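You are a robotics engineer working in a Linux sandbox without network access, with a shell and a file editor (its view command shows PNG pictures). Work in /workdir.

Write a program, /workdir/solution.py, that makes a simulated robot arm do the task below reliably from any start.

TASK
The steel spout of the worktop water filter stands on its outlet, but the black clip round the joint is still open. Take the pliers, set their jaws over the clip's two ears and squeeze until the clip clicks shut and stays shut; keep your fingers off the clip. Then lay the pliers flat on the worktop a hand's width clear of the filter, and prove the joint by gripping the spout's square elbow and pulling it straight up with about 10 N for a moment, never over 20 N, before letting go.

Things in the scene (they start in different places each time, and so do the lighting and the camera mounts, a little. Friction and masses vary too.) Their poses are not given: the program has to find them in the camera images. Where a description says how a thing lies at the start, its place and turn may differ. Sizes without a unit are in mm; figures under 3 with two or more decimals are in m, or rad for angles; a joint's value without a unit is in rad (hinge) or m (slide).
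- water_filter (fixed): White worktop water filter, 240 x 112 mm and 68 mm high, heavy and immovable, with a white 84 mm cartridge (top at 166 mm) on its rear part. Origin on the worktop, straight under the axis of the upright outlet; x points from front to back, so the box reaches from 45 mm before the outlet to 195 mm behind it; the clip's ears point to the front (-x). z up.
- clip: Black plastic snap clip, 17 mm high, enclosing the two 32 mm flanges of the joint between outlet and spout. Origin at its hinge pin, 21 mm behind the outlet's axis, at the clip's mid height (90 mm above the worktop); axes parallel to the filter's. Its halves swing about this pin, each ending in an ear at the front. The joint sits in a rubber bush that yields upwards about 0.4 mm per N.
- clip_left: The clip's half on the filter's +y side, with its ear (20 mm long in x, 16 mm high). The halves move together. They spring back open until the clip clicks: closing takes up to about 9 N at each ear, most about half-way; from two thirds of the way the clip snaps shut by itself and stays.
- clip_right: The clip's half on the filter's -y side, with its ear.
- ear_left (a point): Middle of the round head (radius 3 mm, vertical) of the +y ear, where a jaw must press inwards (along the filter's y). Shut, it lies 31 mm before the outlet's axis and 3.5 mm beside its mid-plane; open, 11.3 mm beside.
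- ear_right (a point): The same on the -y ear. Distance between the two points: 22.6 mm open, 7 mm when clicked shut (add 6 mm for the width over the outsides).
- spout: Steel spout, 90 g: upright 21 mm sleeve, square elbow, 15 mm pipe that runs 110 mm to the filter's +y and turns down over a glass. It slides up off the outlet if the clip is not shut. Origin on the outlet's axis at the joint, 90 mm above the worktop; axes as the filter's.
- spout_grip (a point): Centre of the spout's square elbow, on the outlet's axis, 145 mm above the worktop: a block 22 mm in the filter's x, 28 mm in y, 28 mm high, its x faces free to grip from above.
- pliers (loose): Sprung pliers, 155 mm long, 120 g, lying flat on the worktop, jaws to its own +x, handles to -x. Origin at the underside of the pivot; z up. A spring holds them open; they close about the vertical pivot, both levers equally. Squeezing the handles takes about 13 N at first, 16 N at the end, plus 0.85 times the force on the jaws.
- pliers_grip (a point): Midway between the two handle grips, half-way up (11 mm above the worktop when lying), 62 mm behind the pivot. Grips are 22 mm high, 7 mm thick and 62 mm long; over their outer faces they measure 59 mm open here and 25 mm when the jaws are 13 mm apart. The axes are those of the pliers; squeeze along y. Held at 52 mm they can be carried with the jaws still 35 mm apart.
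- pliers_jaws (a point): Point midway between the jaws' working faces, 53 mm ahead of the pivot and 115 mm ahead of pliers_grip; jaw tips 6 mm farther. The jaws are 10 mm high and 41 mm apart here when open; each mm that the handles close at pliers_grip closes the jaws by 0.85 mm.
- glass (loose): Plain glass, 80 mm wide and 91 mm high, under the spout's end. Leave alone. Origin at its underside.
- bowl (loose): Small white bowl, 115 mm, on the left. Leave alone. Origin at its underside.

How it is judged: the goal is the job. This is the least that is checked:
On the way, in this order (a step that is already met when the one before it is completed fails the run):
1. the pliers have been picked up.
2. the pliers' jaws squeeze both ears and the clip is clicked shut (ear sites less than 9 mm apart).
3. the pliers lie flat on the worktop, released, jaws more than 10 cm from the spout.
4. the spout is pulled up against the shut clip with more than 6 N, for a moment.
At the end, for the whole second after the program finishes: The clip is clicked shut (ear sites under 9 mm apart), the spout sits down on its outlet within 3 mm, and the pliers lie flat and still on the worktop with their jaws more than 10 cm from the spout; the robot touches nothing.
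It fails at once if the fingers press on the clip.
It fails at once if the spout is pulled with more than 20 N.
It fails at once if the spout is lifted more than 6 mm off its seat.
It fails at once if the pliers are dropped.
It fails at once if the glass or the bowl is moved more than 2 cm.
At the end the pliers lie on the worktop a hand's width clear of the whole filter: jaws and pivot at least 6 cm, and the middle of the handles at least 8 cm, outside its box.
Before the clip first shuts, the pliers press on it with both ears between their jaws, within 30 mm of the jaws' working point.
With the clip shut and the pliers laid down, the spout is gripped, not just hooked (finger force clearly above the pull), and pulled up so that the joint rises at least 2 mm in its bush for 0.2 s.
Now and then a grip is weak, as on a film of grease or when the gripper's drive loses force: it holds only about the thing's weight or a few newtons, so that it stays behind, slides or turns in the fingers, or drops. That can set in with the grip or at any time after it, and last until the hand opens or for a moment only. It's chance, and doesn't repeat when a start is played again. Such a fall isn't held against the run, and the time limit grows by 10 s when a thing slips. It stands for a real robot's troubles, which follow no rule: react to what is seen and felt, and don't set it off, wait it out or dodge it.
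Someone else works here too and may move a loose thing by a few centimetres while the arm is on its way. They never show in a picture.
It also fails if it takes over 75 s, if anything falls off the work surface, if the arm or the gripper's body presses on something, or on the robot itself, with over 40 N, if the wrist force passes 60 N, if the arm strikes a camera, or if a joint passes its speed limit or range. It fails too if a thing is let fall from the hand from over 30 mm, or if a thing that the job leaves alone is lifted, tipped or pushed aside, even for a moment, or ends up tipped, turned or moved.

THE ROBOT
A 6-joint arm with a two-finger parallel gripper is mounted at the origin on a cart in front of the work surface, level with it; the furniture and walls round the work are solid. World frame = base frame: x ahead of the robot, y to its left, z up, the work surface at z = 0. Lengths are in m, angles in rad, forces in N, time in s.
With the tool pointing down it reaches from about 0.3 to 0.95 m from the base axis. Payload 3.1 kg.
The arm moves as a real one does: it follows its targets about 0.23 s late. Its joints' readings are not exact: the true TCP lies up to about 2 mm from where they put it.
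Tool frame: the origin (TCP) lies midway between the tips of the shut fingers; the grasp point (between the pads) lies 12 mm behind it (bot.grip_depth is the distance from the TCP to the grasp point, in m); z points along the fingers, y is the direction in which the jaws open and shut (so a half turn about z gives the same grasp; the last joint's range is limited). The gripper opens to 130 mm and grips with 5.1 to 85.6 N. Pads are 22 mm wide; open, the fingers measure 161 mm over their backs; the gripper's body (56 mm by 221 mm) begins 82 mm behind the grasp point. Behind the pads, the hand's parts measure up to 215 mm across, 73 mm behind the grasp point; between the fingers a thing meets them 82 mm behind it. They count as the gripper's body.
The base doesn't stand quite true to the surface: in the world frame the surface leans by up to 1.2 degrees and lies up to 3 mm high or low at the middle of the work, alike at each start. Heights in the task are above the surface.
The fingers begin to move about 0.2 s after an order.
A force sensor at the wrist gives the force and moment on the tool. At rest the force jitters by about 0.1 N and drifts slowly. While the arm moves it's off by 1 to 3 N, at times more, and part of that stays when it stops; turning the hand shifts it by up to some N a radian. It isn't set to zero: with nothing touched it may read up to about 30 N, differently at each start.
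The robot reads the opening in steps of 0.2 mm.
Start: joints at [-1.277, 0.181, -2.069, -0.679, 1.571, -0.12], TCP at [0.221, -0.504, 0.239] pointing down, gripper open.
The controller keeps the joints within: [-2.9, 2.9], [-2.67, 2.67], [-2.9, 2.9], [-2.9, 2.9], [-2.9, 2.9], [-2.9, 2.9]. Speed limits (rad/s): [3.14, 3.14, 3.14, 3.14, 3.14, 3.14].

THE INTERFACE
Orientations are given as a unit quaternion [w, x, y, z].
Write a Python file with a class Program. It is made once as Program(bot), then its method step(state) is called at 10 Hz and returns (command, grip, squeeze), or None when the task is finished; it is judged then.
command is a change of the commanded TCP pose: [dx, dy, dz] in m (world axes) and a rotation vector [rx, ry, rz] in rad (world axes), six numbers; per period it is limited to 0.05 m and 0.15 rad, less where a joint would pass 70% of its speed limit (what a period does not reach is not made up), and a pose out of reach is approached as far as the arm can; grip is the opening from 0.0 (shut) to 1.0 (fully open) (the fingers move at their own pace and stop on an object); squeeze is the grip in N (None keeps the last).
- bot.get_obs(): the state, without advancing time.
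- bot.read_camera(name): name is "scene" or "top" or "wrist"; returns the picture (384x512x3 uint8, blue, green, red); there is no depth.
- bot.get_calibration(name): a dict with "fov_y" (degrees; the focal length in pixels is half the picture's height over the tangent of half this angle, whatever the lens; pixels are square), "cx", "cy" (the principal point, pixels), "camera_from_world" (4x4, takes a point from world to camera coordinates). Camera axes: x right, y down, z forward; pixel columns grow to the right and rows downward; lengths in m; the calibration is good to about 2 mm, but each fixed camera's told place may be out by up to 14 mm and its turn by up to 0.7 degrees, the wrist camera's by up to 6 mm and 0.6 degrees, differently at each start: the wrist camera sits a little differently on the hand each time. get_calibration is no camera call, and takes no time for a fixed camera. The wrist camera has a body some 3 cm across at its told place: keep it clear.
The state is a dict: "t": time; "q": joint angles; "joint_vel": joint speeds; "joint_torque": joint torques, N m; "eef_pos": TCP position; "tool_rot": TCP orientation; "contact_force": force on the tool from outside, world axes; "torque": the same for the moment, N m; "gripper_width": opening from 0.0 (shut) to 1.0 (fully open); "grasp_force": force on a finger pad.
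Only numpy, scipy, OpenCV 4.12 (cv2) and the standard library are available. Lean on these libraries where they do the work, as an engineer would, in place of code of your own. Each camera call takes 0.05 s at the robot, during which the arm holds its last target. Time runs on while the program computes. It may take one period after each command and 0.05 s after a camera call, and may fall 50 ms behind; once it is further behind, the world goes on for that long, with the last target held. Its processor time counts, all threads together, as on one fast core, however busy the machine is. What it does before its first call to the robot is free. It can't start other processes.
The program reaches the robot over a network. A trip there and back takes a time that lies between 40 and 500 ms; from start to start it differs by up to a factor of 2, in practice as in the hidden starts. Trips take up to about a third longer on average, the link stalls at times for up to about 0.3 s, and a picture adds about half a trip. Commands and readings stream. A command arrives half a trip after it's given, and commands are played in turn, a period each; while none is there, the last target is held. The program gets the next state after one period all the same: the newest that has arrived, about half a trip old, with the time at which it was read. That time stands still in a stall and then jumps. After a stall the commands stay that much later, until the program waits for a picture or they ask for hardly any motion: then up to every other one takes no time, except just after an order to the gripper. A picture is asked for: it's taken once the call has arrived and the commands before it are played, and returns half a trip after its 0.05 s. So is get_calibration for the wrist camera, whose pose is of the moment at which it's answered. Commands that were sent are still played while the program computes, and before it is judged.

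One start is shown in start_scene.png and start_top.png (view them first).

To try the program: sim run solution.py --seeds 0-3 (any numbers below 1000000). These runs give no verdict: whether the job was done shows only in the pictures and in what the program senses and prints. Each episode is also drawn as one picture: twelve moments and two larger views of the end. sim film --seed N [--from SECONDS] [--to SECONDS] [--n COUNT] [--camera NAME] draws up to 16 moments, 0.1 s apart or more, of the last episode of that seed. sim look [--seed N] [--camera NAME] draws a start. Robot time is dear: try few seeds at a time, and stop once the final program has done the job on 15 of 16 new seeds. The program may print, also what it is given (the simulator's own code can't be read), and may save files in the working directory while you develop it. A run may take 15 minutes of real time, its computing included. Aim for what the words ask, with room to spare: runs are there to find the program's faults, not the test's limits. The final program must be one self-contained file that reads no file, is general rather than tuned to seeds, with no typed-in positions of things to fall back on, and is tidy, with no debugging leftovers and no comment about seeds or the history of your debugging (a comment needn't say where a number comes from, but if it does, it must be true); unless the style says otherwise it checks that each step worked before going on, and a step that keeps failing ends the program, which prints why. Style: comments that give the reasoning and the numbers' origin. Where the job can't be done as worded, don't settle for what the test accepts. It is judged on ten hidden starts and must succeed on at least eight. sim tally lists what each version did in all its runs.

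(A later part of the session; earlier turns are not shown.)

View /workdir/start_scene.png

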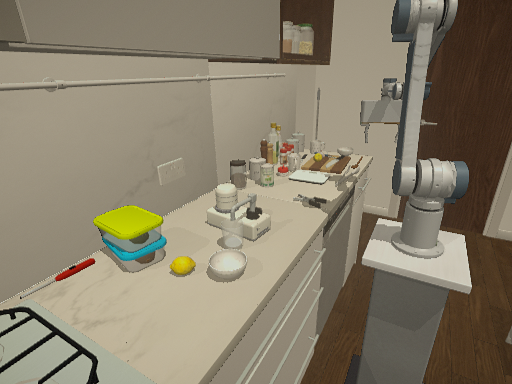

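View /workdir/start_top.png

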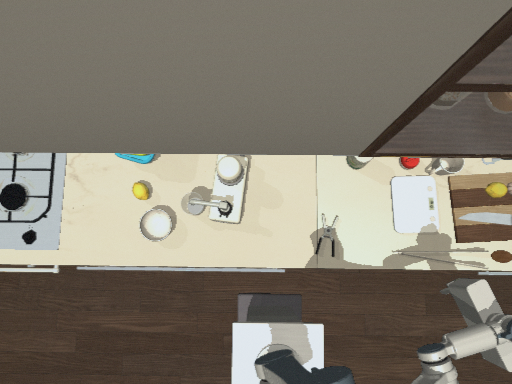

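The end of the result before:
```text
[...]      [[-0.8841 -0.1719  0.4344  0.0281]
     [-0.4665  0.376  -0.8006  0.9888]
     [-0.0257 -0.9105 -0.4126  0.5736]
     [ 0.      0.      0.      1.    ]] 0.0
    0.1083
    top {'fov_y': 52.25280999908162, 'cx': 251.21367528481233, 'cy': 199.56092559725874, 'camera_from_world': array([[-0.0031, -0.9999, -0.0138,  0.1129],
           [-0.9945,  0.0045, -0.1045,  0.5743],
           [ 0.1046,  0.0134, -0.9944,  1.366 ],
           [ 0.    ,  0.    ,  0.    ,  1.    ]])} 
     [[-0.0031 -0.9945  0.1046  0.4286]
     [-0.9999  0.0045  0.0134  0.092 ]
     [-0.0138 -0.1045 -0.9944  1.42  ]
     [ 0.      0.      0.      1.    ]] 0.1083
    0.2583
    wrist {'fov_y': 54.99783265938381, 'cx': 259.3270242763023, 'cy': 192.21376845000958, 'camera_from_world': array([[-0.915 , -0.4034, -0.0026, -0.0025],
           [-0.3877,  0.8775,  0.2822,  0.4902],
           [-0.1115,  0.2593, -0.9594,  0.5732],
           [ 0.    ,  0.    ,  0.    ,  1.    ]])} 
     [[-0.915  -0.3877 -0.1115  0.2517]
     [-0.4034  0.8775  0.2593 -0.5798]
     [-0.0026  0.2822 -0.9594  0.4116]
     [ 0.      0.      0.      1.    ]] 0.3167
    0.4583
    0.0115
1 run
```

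```bash
cd /workdir; mkdir -p dev/top; for s in 0 1 2 3 4 5; do cp pics/look_$((s+1)).png dev/top/$s.png; done; for s in $(seq 6 23); do f=$(sim look --seed $s --camera top | cut -d' ' -f2); cp $f dev/top/$s.png; done
python3 -c "
import cv2,numpy as np
I=[cv2.imread(f'dev/top/{i}.png') for i in range(6,24)]
C=[cv2.resize(i[135:285,100:420],None,fx=2,fy=2,interpolation=cv2.INTER_CUBIC) for i in I]
cv2.imwrite('pics/m.png',np.vstack([np.hstack(C[i:i+3]) for i in range(0,18,3)]))
"
```

View /workdir/pics/m.png

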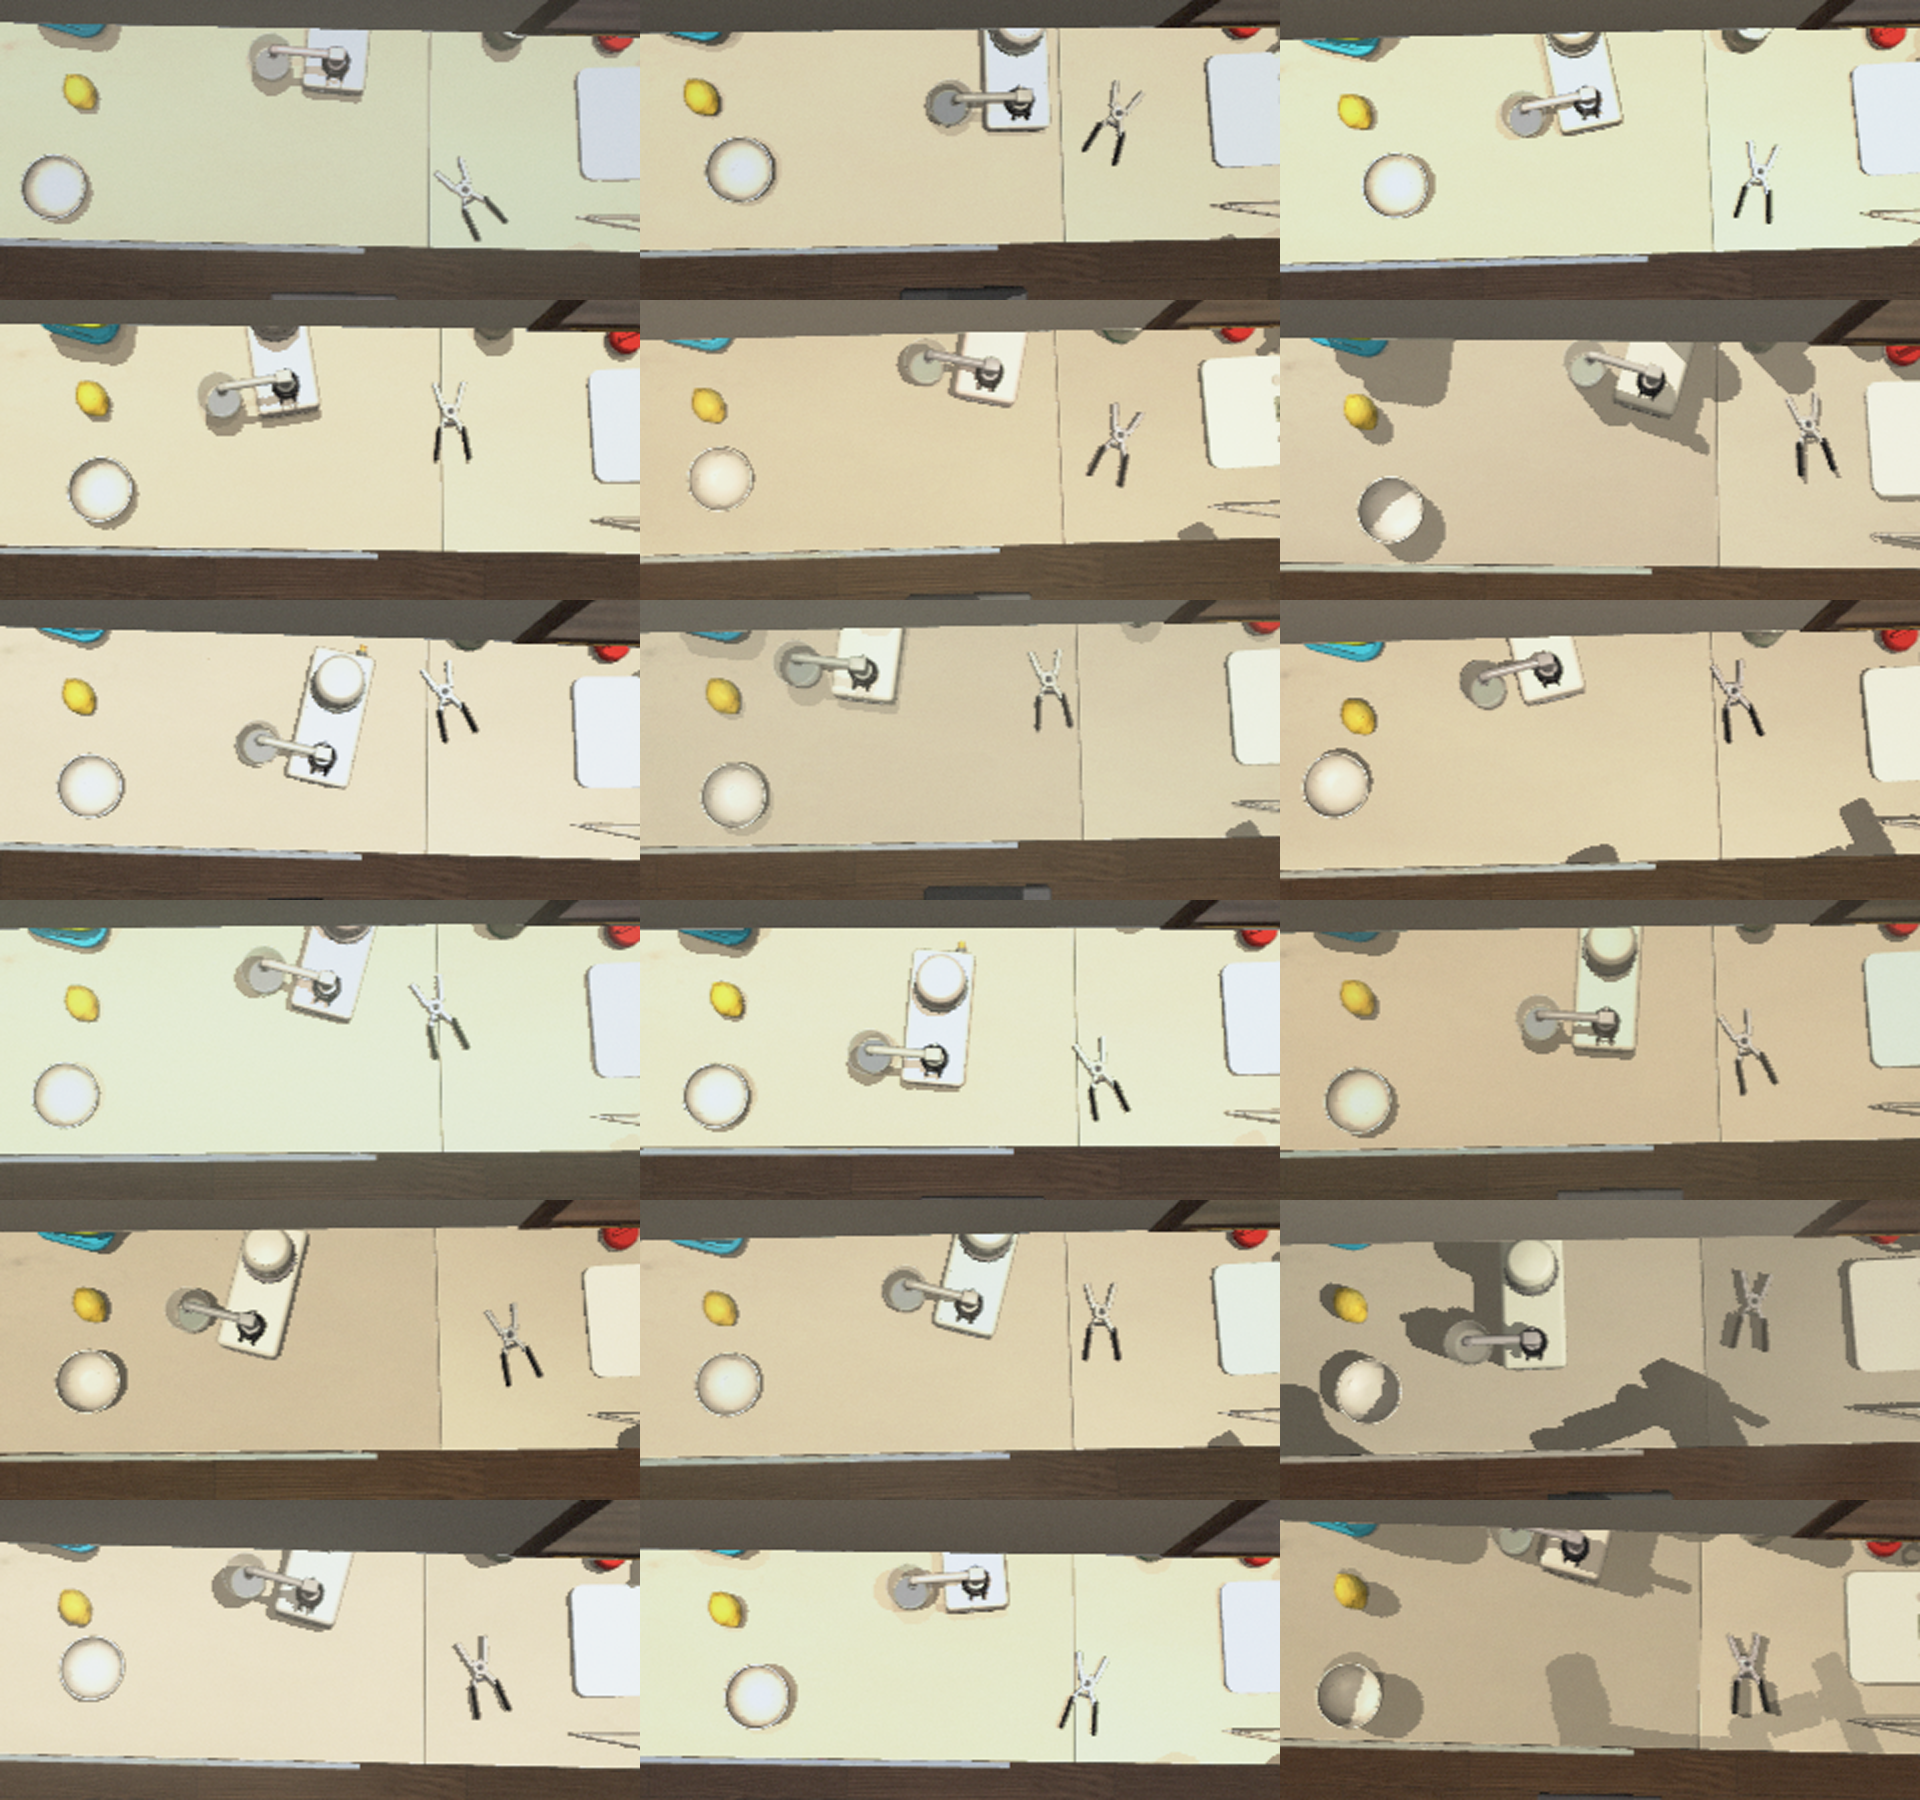

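```bash
cd /workdir; cat > dev/base.py <<'E'
import numpy as np,cv2,pickle,time
from scipy.spatial.transform import Rotation as Rot
np.set_printoptions(precision=4,suppress=True,linewidth=150)
def rot(st): return Rot.from_quat(st['tool_rot'],scalar_first=True)
def hand(yaw,tilt=0): return Rot.from_euler('ZYX',[yaw,-tilt,np.pi])
def back(c,uv,z):
    f=192/np.tan(np.radians(c['fov_y'])/2);T=np.linalg.inv(c['camera_from_world'])
    d=T[:3,:3]@[(uv[0]-c['cx'])/f,(uv[1]-c['cy'])/f,1];return T[:3,3]+d*(z-T[2,3])/d[2]
class Base:
    def __init__(s,bot):
        s.b=bot;s.g=s.run();s.grip=1.;s.sq=20;s.p=None;s.log=[];s.pics=[]
    def step(s,st):
        s.st=st
        if s.p is None: s.p=st['eef_pos'].copy();s.R=rot(st)
        s.log.append(dict(st,cp=s.p.copy(),cR=s.R.as_quat(),cg=s.grip))
        try: c=next(s.g)
        except StopIteration:
            pickle.dump((s.log,s.pics),open(f'dev/{s.name}.pkl','wb'));return None
        return (np.zeros(6) if c is None else c),s.grip,s.sq
    def wait(s,n):
        for _ in range(n): yield
    def move(s,p,R=None,v=.25,w=.8,settle=6):
        R=s.R if R is None else R
        d=np.array(p)-s.p;r=(R*s.R.inv()).as_rotvec()
        n=int(max(3,np.ceil(10*max(np.linalg.norm(d)/v,np.linalg.norm(r)/w))))
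        for k in np.diff((1-np.cos(np.linspace(0,np.pi,n+1)))/2):
            s.p=s.p+k*d;s.R=Rot.from_rotvec(k*r)*s.R
            yield np.r_[d,r]*k
        yield from s.wait(settle)
    def snap(s,n='wrist'):
        im=s.b.read_camera(n);c=s.b.get_calibration(n);st=s.b.get_obs()
        s.pics.append((n,im,c,st));print(len(s.pics)-1,n,round(st['t'],2),st['eef_pos'],(st['eef_pos']-s.p)*1e3,(rot(st)*s.R.inv()).as_rotvec(),st['q'],st['contact_force'],st['gripper_width']*130,st['grasp_force'])
        return im,c
E
cat dev/base.py - > dev/p1.py <<'E'
class Program(Base):
    name='p1'
    def run(s):
        yield from s.wait(4)
        im,c=s.snap('top');s.snap('scene')
        F=back(c,(280,176),.09);P=back(c,(345.7,199.5),.01);print(F,P)
        t=np.radians(20)
        yield from s.move([P[0]-.05,P[1],.14],hand(0,t));s.snap()
        s.grip=.7
        yield from s.move([P[0]-.04,P[1],.05],hand(0,t));s.snap()
        yield from s.move([P[0]-.04,P[1],.05],Rot.from_rotvec([.4,0,0])*hand(0,t));s.snap()
        yield from s.move([P[0]+.02,P[1],.04],hand(0,0));s.snap()
        yield from s.move([P[0]-.08,P[1],.2],hand(0,t))
        y=-.28;e=np.array([np.cos(y),np.sin(y),0])
        yield from s.move(F-.09*e+[0,0,.11],hand(y,t));s.snap();s.snap('scene')
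        s.grip=.4
        yield from s.move(F-.146*e+[0,0,.0],hand(y,t));s.snap()
        s.grip=0
        yield from s.move(F-.09*e+[0,0,.0],hand(y,t));s.snap()
        s.grip=1
        yield from s.move(F-.09*e+[0,0,.0],hand(y,.8));s.snap()
        yield from s.move(F-.1*e+[0,0,.0],hand(y,0));s.snap();s.snap('scene')
E
sim run dev/p1.py --seeds 0
cat > dev/show.py <<'E'
import pickle,sys,cv2,numpy as np
log,pics=pickle.load(open(f'dev/{sys.argv[1]}.pkl','rb'))[:2]
I=[cv2.resize(pics[int(i)][1],None,fx=2,fy=2,interpolation=cv2.INTER_CUBIC) for i in sys.argv[2:]]
if len(I)%2: I.append(I[0]*0)
cv2.imwrite('pics/m.png',np.vstack([np.hstack(I[i:i+2]) for i in range(0,len(I),2)]))
E
python3 dev/show.py p1 2 3 4 5; cp pics/m.png pics/m2.png;python3 dev/show.py p1 6 8 9 10 11 7
```

View /workdir/pics/m2.png

View /workdir/pics/m.png

```text
seed 0: ran (17.93 s)
  peaks (forces smoothed over 0.04 s; joint_speed as a share of its limit): {'wrist_N': 2.67, 'joint_speed': 0.68}
  printed:
    0 top 0.52 [ 0.2212 -0.5008  0.2339] [ 0.0059 -0.0034  0.0002] [-0. -0. -0.] [-1.2756  0.1848 -2.0735 -0.6769  1.5708 -0.1201] [ 2.5873  4.4443 -7.9012] 130.02991256327658 0.0
    1 scene 0.66 [ 0.2212 -0.5008  0.234 ] [ 0.0097 -0.0156  0.0254] [-0.0001 -0.     -0.    ] [-1.2756  0.1848 -2.0735 -0.677   1.5708 -0.1201] [ 2.4972  4.5141 -7.7802] 130.02991256327658 0.0
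    [0.6494 0.0108 0.09  ] [ 0.5756 -0.2301  0.01  ]
    2 wrist 3.16 [ 0.5255 -0.233   0.1446] [-0.1112 -2.8952  4.5913] [-0.0007 -0.0105 -0.0021] [-0.6199  0.4894 -2.3898 -1.606   1.7755 -0.5872] [ 1.5349  4.2423 -8.4587] 130.02991256327658 0.0
    3 wrist 4.37 [ 0.5357 -0.2329  0.0549] [ 0.1231 -2.7877  4.8929] [-0.0009 -0.011  -0.0016] [-0.6081  0.7732 -2.3898 -1.8927  1.7723 -0.576 ] [ 1.4565  4.4374 -8.3661] 91.02093879429361 0.0
    4 wrist 5.78 [ 0.536  -0.232   0.0545] [ 0.371  -1.8627  4.4745] [-0.0009 -0.0089 -0.0041] [-0.739   0.6804 -2.278  -1.4045  2.1006 -0.6608] [ 1.5984  4.3359 -7.9217] 91.02093879429361 0.0
    5 wrist 7.3 [ 0.5955 -0.233   0.0446] [-0.1008 -2.8991  4.6269] [-0.0009 -0.0108 -0.0021] [-0.4779  0.6851 -2.0233 -1.1476  1.575  -0.4758] [ 1.3477  4.4108 -7.919 ] 91.02093879429361 0.0
    6 wrist 10.6 [0.5629 0.0328 0.2046] [-0.0625 -2.8736  4.5871] [-0.003  -0.0101 -0.0022] [-0.0191  0.33   -2.3728 -1.4802  1.4791  0.2469] [ 1.7673  4.4884 -7.9943] 91.02093879429361 0.0
    7 scene 10.76 [0.5629 0.0329 0.2045] [-0.0322 -2.7899  4.55  ] [-0.0032 -0.01   -0.002 ] [-0.0188  0.3301 -2.3726 -1.48    1.4788  0.247 ] [ 1.5691  4.3582 -8.0283] 91.02093879429361 0.0
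    8 wrist 12.07 [0.5094 0.0484 0.0948] [ 0.2862 -2.7722  4.7829] [-0.0035 -0.0103 -0.0018] [ 0.0153  0.681  -2.5943 -2.0498  1.467   0.2789] [ 2.0954  4.3494 -8.2878] 52.01196502531064 0.0
    9 wrist 13.18 [0.5628 0.033  0.0945] [-0.1859 -2.6766  4.4717] [-0.0036 -0.0097 -0.0018] [-0.0185  0.6731 -2.4462 -1.8963  1.4785  0.2469] [ 1.6689  4.5346 -8.0804] 0.48159226875287625 0.0
    10 wrist 14.57 [0.5643 0.0328 0.0947] [ 1.3822 -2.8331  4.6589] [ 0.0036  0.0107 -0.0018] [ 0.0378  1.1165 -2.4971 -2.8056  1.3464  0.2295] [ 1.9012  4.2511 -8.3794] 130.02991256327658 0.0
    11 wrist 16.38 [0.5562 0.0354 0.0922] [ 2.8805 -2.9748  2.2106] [-0.019  -0.0585  0.0003] [-0.0478  0.5038 -2.2774 -1.2697  1.5546  0.2315] [ 1.2048  4.4623 -7.8181] 130.02991256327658 0.0
    12 scene 16.6 [0.5566 0.0353 0.0925] [ 3.2742 -3.0892  2.5389] [-0.0189 -0.0591  0.0001] [-0.048   0.5035 -2.2765 -1.2692  1.5547  0.2315] [ 1.5741  4.5945 -7.9196] 130.02991256327658 0.0
seed 0 drawn, picture: /workdir/pics/film_2_0.png
1 run
```

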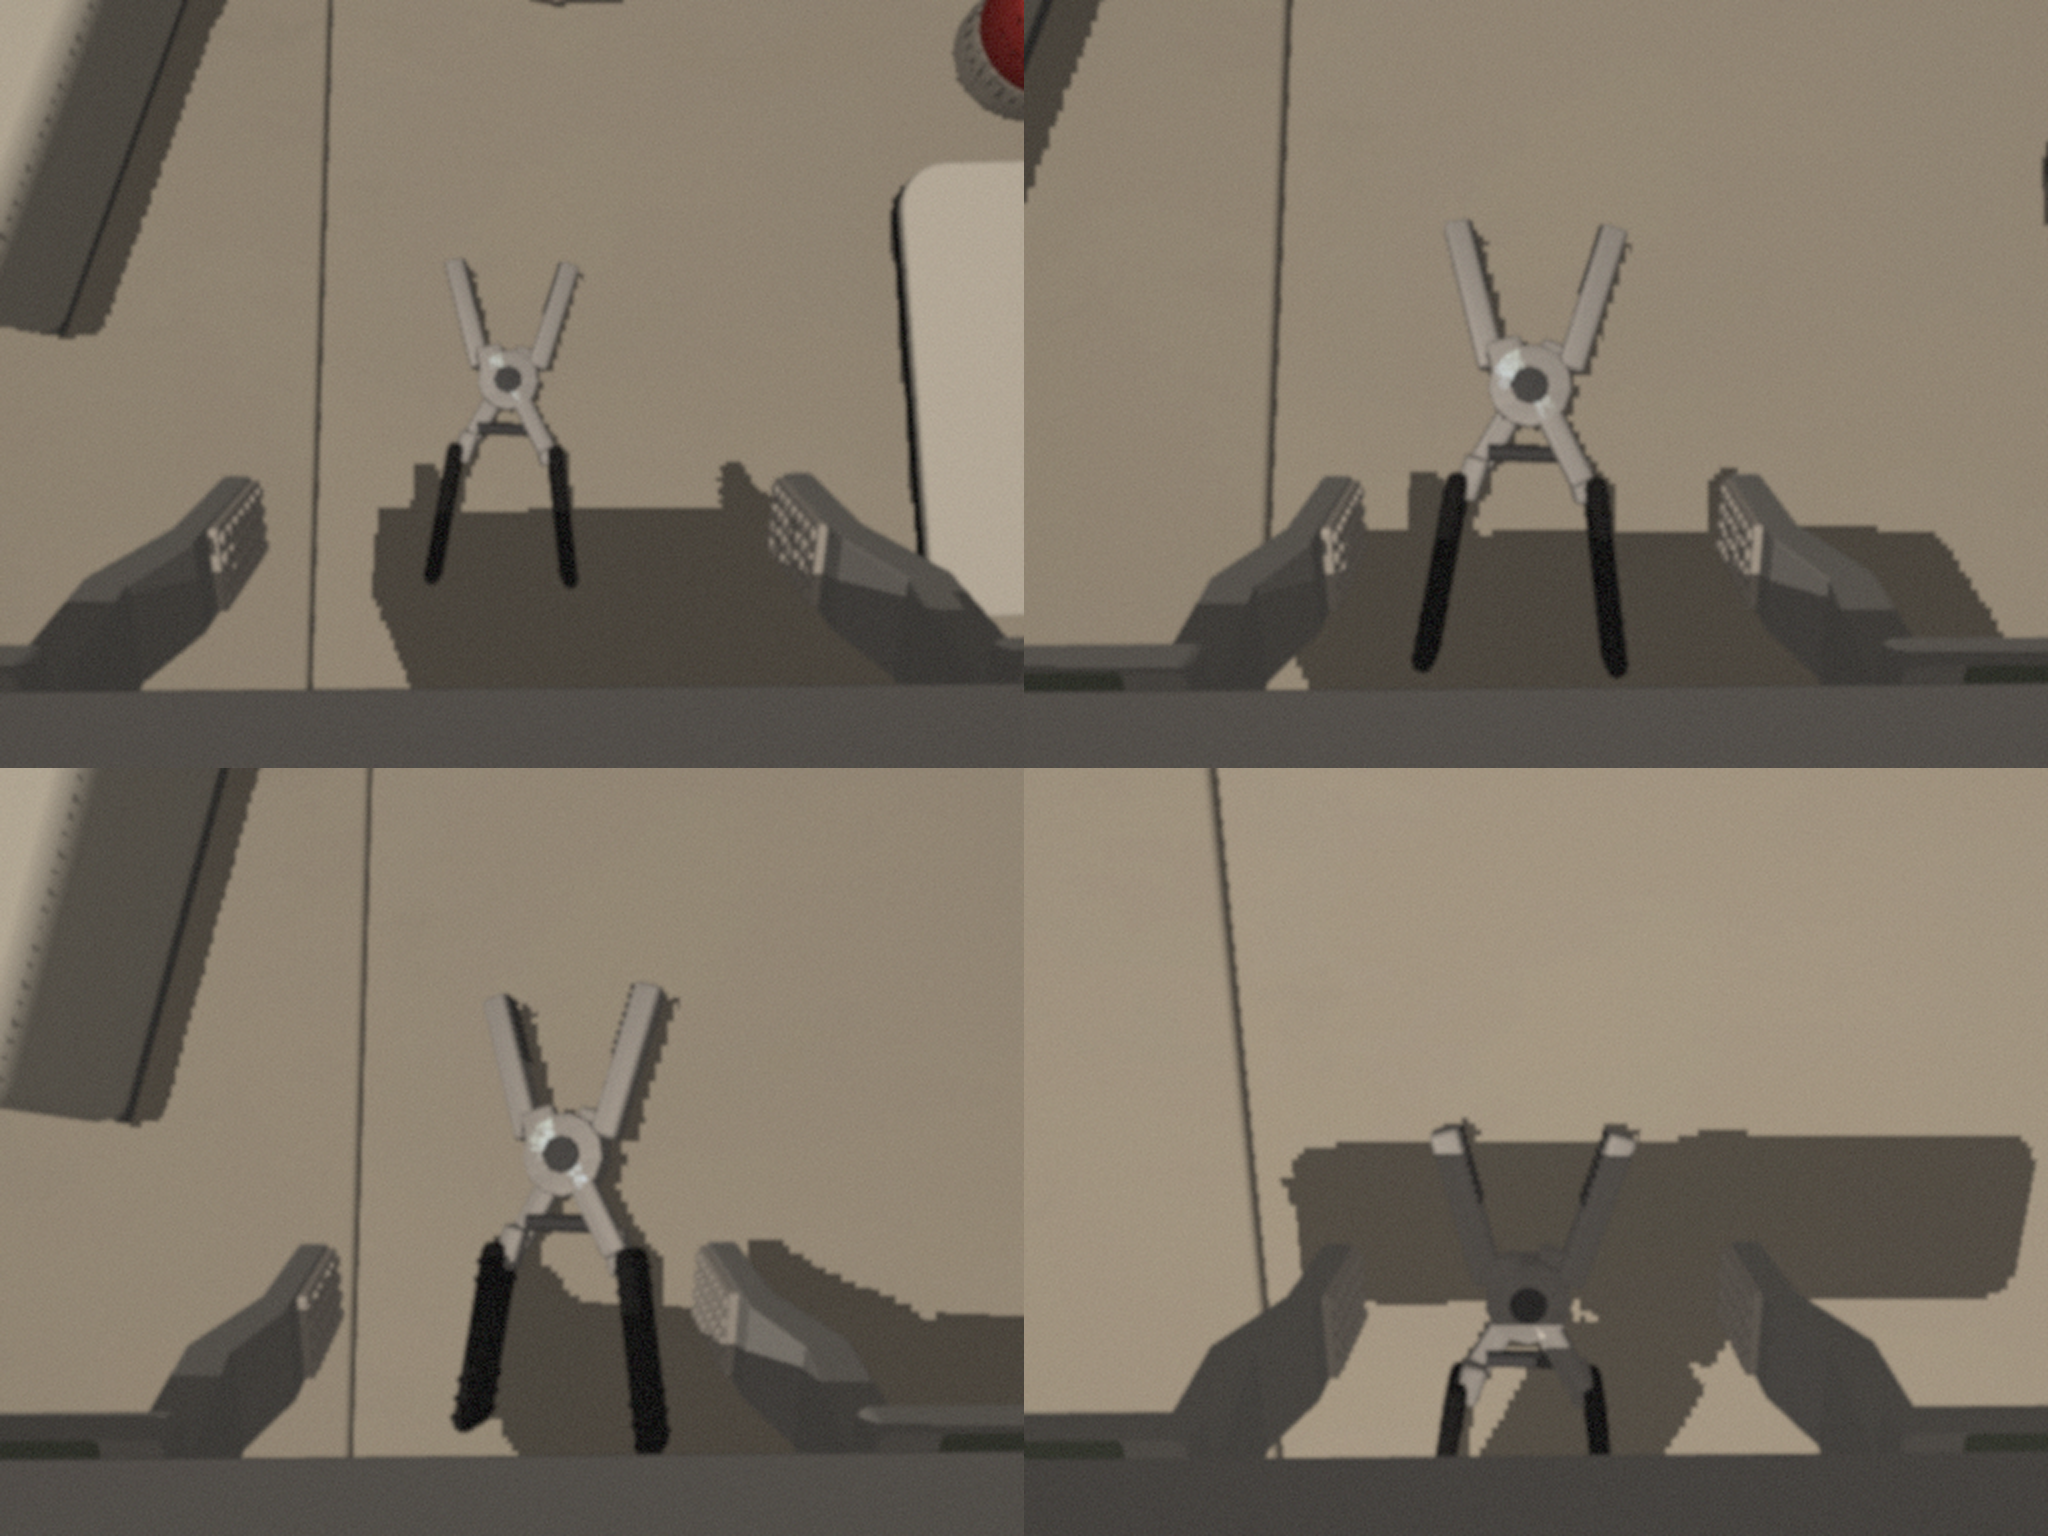

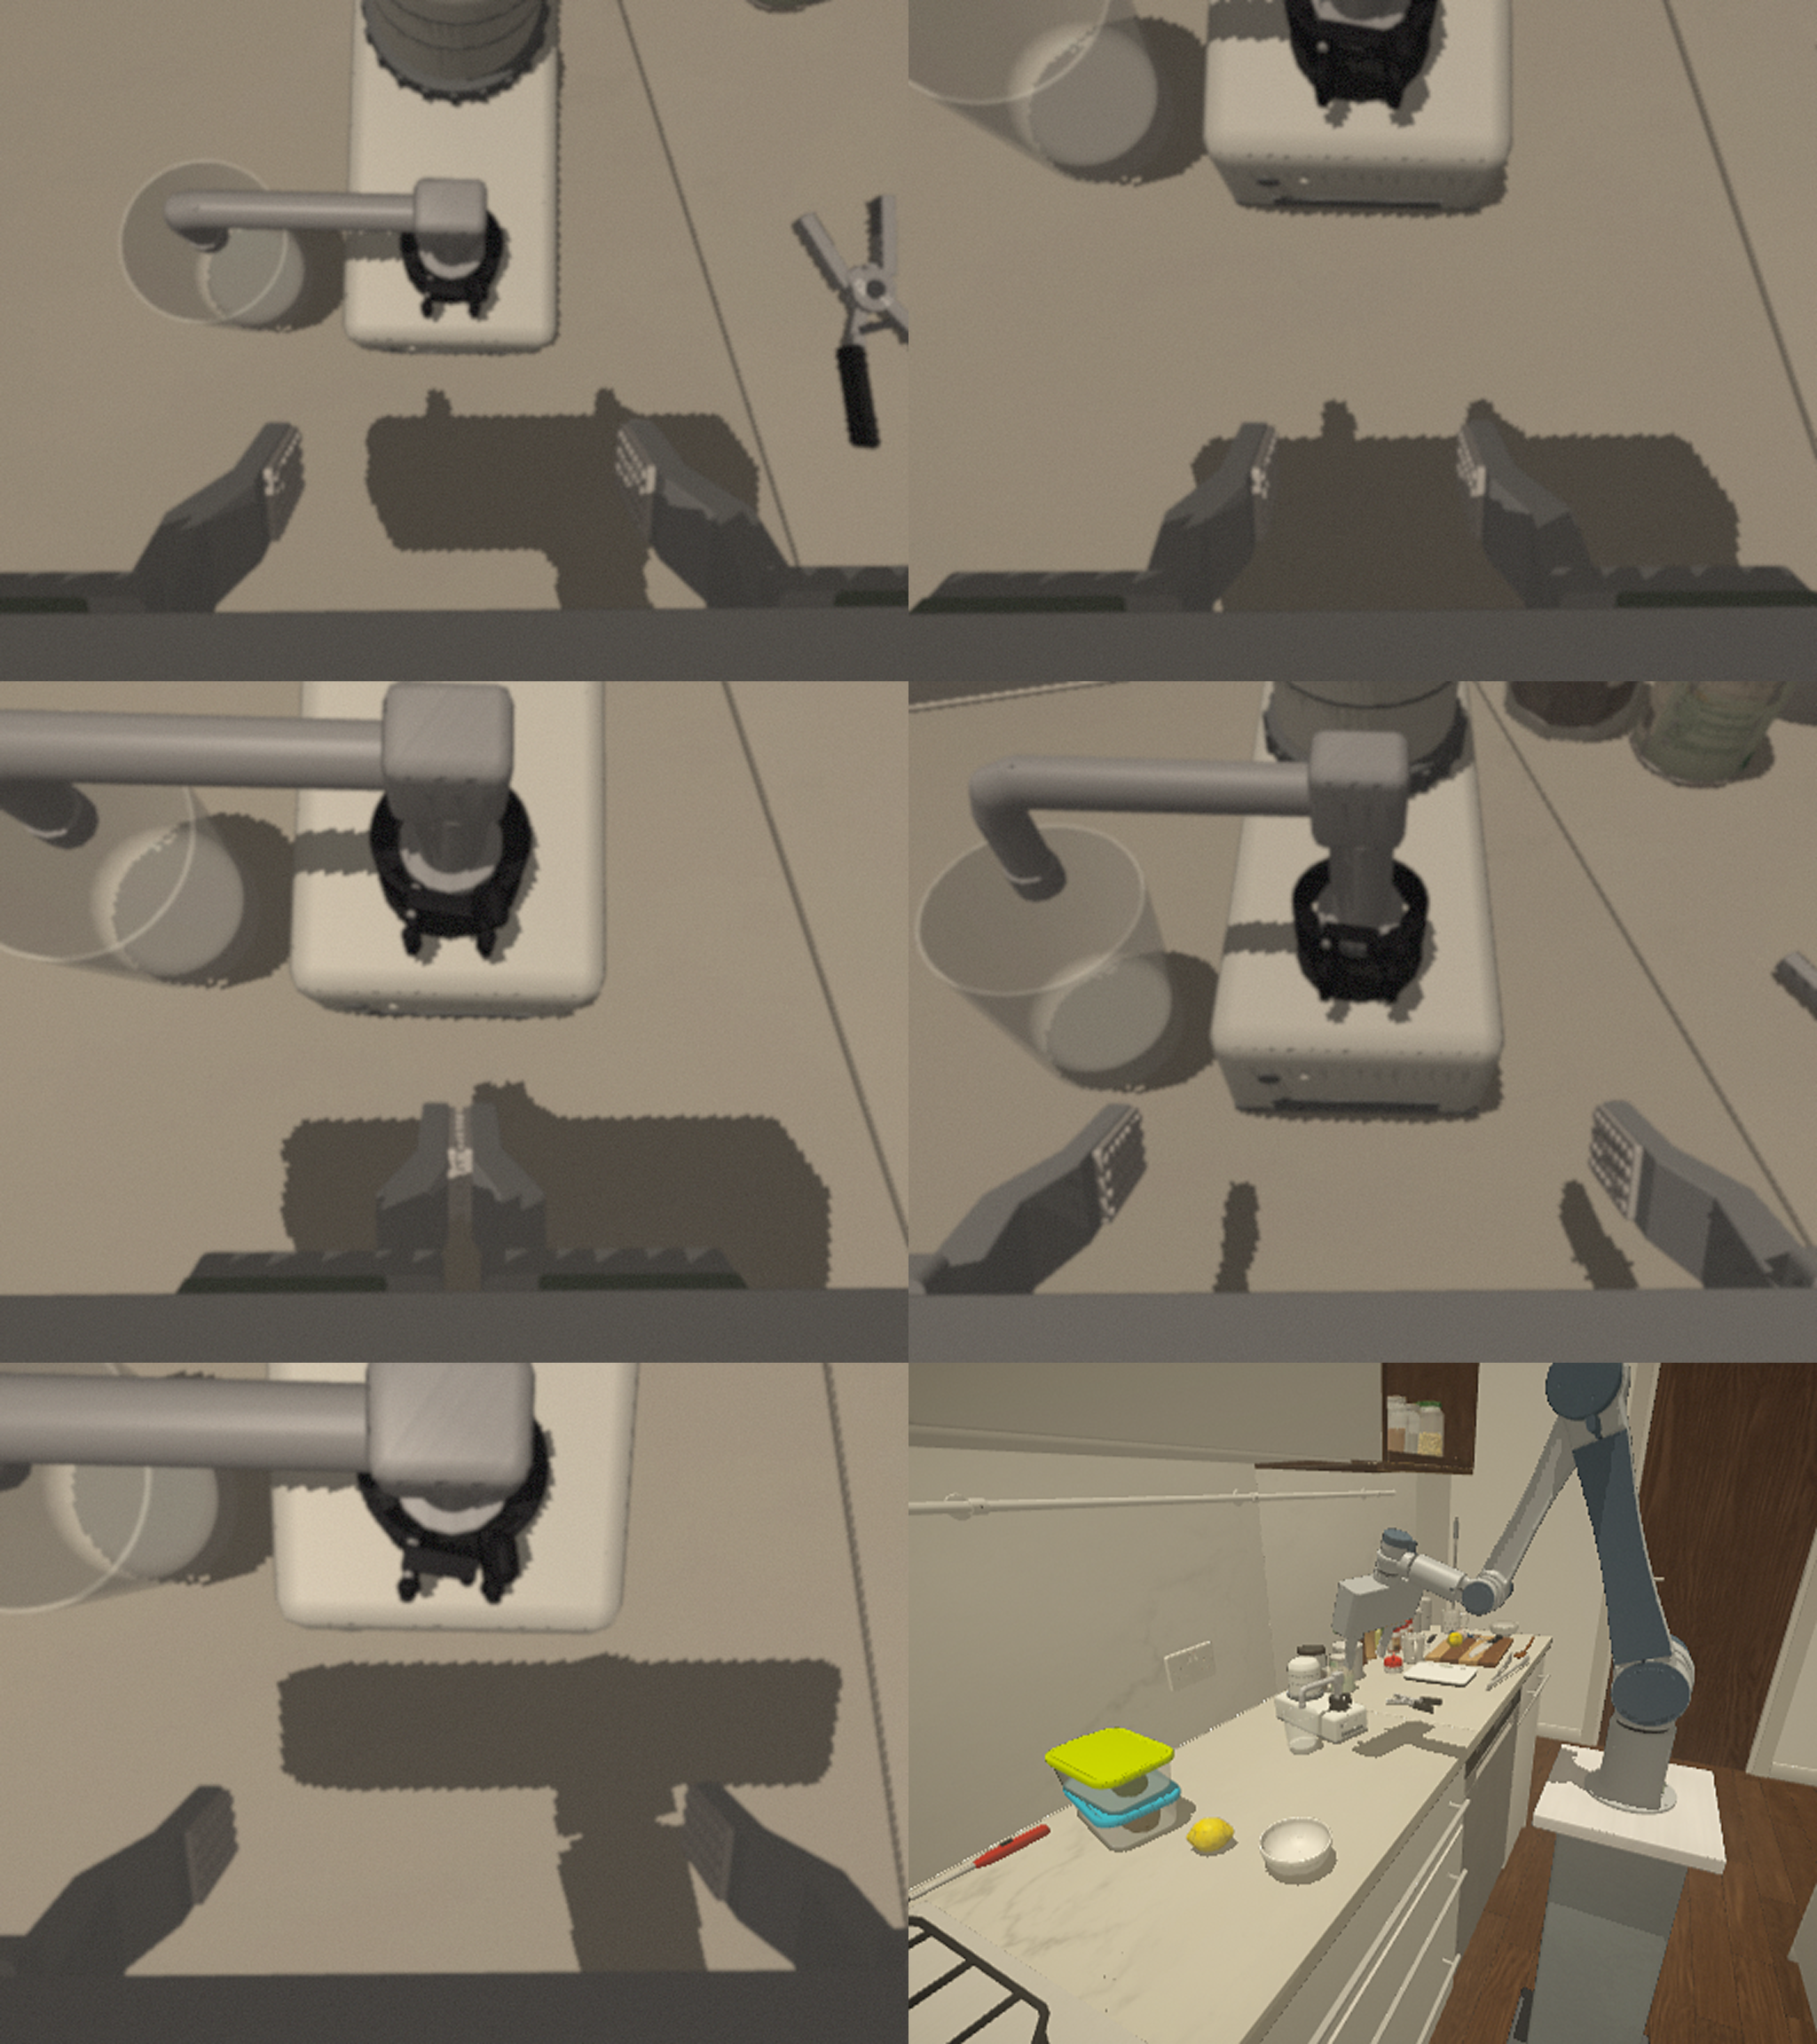

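```bash
cd /workdir; cat > dev/kin.py <<'E'
import sys;sys.path.insert(0,'dev')
from base import *
from scipy.optimize import least_squares
log,pics=pickle.load(open('dev/p1.pkl','rb'))
for l in log[:45]: print(round(l['t'],2),l['cp'],(l['eef_pos']-l['cp'])*1e3,l['contact_force'],round(l['gripper_width']*130,1),l['cg'])
Q=np.array([l['q'] for l in log]);P=np.array([l['eef_pos'] for l in log]);R=Rot.concatenate([rot(l) for l in log])
def fk(x,Q):
    r=Rot.identity(len(Q));p=np.zeros((len(Q),3))
    for i in range(6):
        w=x[3*i:3*i+3]/np.linalg.norm(x[3*i:3*i+3]); r=r*Rot.from_rotvec(Q[:,i:i+1]*w)
    return r*Rot.from_rotvec(x[18:21])
best=None;rng=np.random.default_rng(0)
for k in range(12):
    x=rng.normal(size=21);x[:6]=[0,0,1,0,1,0]
    s=least_squares(lambda x:(fk(x,Q)*R.inv()).as_rotvec().ravel(),x,max_nfev=60)
    if best is None or s.cost<best.cost:best=s
x=best.x;W=x[:18].reshape(6,3);W/=np.linalg.norm(W,axis=1)[:,None];print(best.cost,W,Rot.from_rotvec(x[18:]).as_matrix())
W=np.round(W);r=Rot.identity(len(Q));A=[]
for i in range(6):
    r=r*Rot.from_rotvec(Q[:,i:i+1]*W[i]);A.append(r.as_matrix())
A=np.concatenate(A,2).reshape(-1,18);L=np.linalg.lstsq(A,P.ravel(),rcond=1e-6)[0];print(L.reshape(6,3),np.abs(A@L-P.ravel()).max())
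for n,im,c,st in pics:
    if n=='wrist':
        T=np.eye(4);T[:3,:3]=rot(st).as_matrix();T[:3,3]=st['eef_pos'];M=np.linalg.inv(c['camera_from_world']@T);print(M[:3,3]*1e3,Rot.from_matrix(M[:3,:3]).as_euler('ZXY',degrees=True))
E
python3 dev/kin.py
```

```text
0.0 [ 0.2212 -0.5008  0.2339] [0. 0. 0.] [ 2.5638  4.7525 -7.9493] 130.0 1.0
0.07 [ 0.2212 -0.5008  0.2339] [ 0.0227 -0.0345  0.0474] [ 2.7495  4.6229 -7.4783] 130.0 1.0
0.17 [ 0.2212 -0.5008  0.2339] [ 0.0021 -0.0029  0.0023] [ 2.6461  4.6876 -7.6259] 130.0 1.0
0.28 [ 0.2212 -0.5008  0.2339] [ 0.0032  0.0021 -0.0032] [ 2.5331  4.5701 -7.9575] 130.0 1.0
0.37 [ 0.2212 -0.5008  0.2339] [-0.001   0.0058 -0.0065] [ 2.432   4.4586 -7.9846] 130.0 1.0
0.75 [ 0.2238 -0.4985  0.2331] [-2.5749 -2.3118  0.8236] [ 2.6159  4.5541 -7.683 ] 130.0 1.0
0.85 [ 0.2314 -0.4917  0.2308] [-10.2071  -9.1255   3.1871] [ 2.515   4.4572 -7.71  ] 130.0 1.0
0.96 [ 0.244  -0.4805  0.2269] [-21.801  -20.5204   7.9056] [ 2.3502  4.1033 -7.5526] 130.0 1.0
1.06 [ 0.2609 -0.4655  0.2217] [-33.7779 -31.8461  12.7548] [ 1.7525  4.5003 -7.6053] 130.0 1.0
1.15 [ 0.2817 -0.447   0.2153] [-45.6823 -43.0564  17.2453] [ 2.2324  4.1102 -7.5892] 130.0 1.0
1.26 [ 0.3055 -0.4258  0.2079] [-54.6388 -51.657   20.3622] [ 1.5028  4.2756 -7.6338] 130.0 1.0
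1.35 [ 0.3317 -0.4025  0.1998] [-64.5834 -61.0986  23.4896] [ 1.3529  4.9435 -8.8997] 130.0 1.0
1.45 [ 0.3593 -0.378   0.1913] [-71.0997 -67.6095  26.4567] [ 1.6095  3.5024 -7.6332] 130.0 1.0
1.56 [ 0.3874 -0.353   0.1826] [-73.035  -70.306   27.7548] [ 1.0375  5.0062 -7.4708] 130.0 1.0
1.65 [ 0.4151 -0.3284  0.1741] [-76.7297 -74.1782  28.9563] [ 2.0959  5.2913 -7.0562] 130.0 1.0
1.76 [ 0.4412 -0.3051  0.166 ] [-73.3241 -71.6312  27.9605] [ 1.4888  5.1074 -8.7722] 130.0 1.0
1.86 [ 0.4651 -0.2839  0.1587] [-69.0788 -67.8532  26.9691] [ 2.6351  3.6247 -8.296 ] 130.0 1.0
1.95 [ 0.4859 -0.2655  0.1523] [-65.5265 -64.4654  25.9488] [ 3.2526  4.9233 -8.7053] 130.0 1.0
2.06 [ 0.5028 -0.2504  0.147 ] [-55.6015 -55.1504  22.9598] [ 1.9331  4.7911 -8.116 ] 130.0 1.0
2.16 [ 0.5153 -0.2393  0.1432] [-45.9416 -45.8595  19.9978] [ 1.3241  4.9004 -8.7406] 130.0 1.0
2.26 [ 0.523  -0.2324  0.1408] [-34.8413 -34.8854  16.3654] [ 2.336   5.1109 -7.4697] 130.0 1.0
2.35 [ 0.5256 -0.2301  0.14  ] [-24.5371 -23.087   11.7602] [ 1.7288  5.0063 -8.9933] 130.0 1.0
2.45 [ 0.5256 -0.2301  0.14  ] [-13.6892 -12.3098   7.9556] [ 1.7821  5.5412 -8.7038] 130.0 1.0
2.55 [ 0.5256 -0.2301  0.14  ] [-6.5032 -6.633   6.16  ] [ 1.87    4.687  -8.3911] 130.0 1.0
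2.65 [ 0.5256 -0.2301  0.14  ] [-2.925  -4.1905  5.2742] [ 1.878   4.4226 -8.3335] 130.0 1.0
2.76 [ 0.5256 -0.2301  0.14  ] [-1.2399 -3.292   4.9071] [ 1.6047  4.514  -8.5108] 130.0 1.0
2.85 [ 0.5256 -0.2301  0.14  ] [-0.6421 -3.0695  4.7503] [ 1.3233  4.0381 -8.1941] 130.0 1.0
2.95 [ 0.5256 -0.2301  0.14  ] [-0.3397 -2.9867  4.6637] [ 1.5054  4.286  -8.1612] 130.0 1.0
3.26 [ 0.5271 -0.2301  0.1268] [-1.5296 -2.8451 17.7484] [ 1.6137  4.3062 -8.238 ] 130.0 0.7
3.36 [ 0.5306 -0.2301  0.095 ] [-4.4837 -3.0284 48.8879] [ 1.0339  3.947  -7.3869] 130.0 0.7
3.47 [ 0.5342 -0.2301  0.0632] [-5.38   -3.9682 72.9368] [ 0.9103  4.5792 -6.2469] 125.1 0.7
3.57 [ 0.5356 -0.2301  0.05  ] [-3.5939 -4.5381 66.8448] [ 1.3688  3.3359 -7.1184] 100.7 0.7
3.67 [ 0.5356 -0.2301  0.05  ] [-1.2746 -4.3307 41.5621] [ 1.2966  4.1205 -9.0906] 92.1 0.7
3.77 [ 0.5356 -0.2301  0.05  ] [-0.7276 -3.3451 21.5772] [ 1.6879  3.8989 -9.384 ] 91.2 0.7
3.87 [ 0.5356 -0.2301  0.05  ] [-0.5846 -2.682  11.3681] [ 1.6071  4.494  -9.2794] 91.0 0.7
3.96 [ 0.5356 -0.2301  0.05  ] [-0.2124 -2.694   7.6765] [ 1.3016  4.5127 -8.4401] 91.0 0.7
4.06 [ 0.5356 -0.2301  0.05  ] [ 0.0724 -2.7667  6.1196] [ 1.4259  4.5711 -8.0114] 91.0 0.7
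4.16 [ 0.5356 -0.2301  0.05  ] [ 0.1592 -2.7917  5.4492] [ 1.5111  4.2112 -8.1274] 91.0 0.7
4.47 [ 0.5356 -0.2301  0.05  ] [ 0.0964 -2.7923  4.7636] [ 1.4766  4.4241 -8.4011] 91.0 0.7
4.58 [ 0.5356 -0.2301  0.05  ] [ 0.469  -2.5865  4.8484] [ 1.6207  4.6887 -7.728 ] 91.0 0.7
4.67 [ 0.5356 -0.2301  0.05  ] [ 0.2906 -1.5069  3.2756] [ 1.3576  4.7128 -8.828 ] 91.0 0.7
4.78 [ 0.5356 -0.2301  0.05  ] [ 0.3738 -1.2242  2.4971] [ 1.1964  4.4191 -7.8772] 91.0 0.7
4.88 [ 0.5356 -0.2301  0.05  ] [ 0.4366 -1.3052  1.7759] [ 1.473   4.363  -8.0192] 91.0 0.7
4.97 [ 0.5356 -0.2301  0.05  ] [ 0.3851 -1.5827  1.3839] [ 1.5068  3.9554 -8.0679] 91.0 0.7
5.07 [ 0.5356 -0.2301  0.05  ] [ 0.1299 -2.2841  1.5986] [ 1.7775  3.8876 -8.6433] 91.0 0.7
1.5622941558076675e-29 [[ 0. -0.  1.]
 [-0.  1.  0.]
 [ 0. -1. -0.]
 [-0.  1.  0.]
 [ 0. -0.  1.]
 [ 0. -1. -0.]] [[ 0. -1. -0.]
 [-0.  0. -1.]
 [ 1.  0. -0.]]
[[ 0.      0.0165  0.2408]
 [-0.      0.0165  0.4694]
 [-0.      0.0165  0.3492]
 [ 0.      0.0165  0.095 ]
 [-0.     -0.1223  0.095 ]
 [ 0.     -0.1223  0.    ]] 6.106226635438361e-16
[  82.7067    3.6858 -178.4839] [ 89.9758 -15.795   -0.0863]
[  82.6959    3.6969 -178.4753] [ 89.9787 -15.7964  -0.0848]
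[  82.699     3.6934 -178.4767] [ 89.9774 -15.796   -0.0868]
[  82.6997    3.7067 -178.4961] [ 89.9782 -15.7933  -0.0857]
[  82.6993    3.6987 -178.4857] [ 89.9781 -15.7956  -0.0858]
[  82.6953    3.6966 -178.4874] [ 89.9785 -15.7956  -0.0853]
[  82.6907    3.6943 -178.4864] [ 89.9777 -15.7958  -0.0843]
[  82.7039    3.6933 -178.4988] [ 89.9773 -15.7943  -0.0856]
[  82.6919    3.684  -178.4797] [ 89.9768 -15.7958  -0.0849]
```

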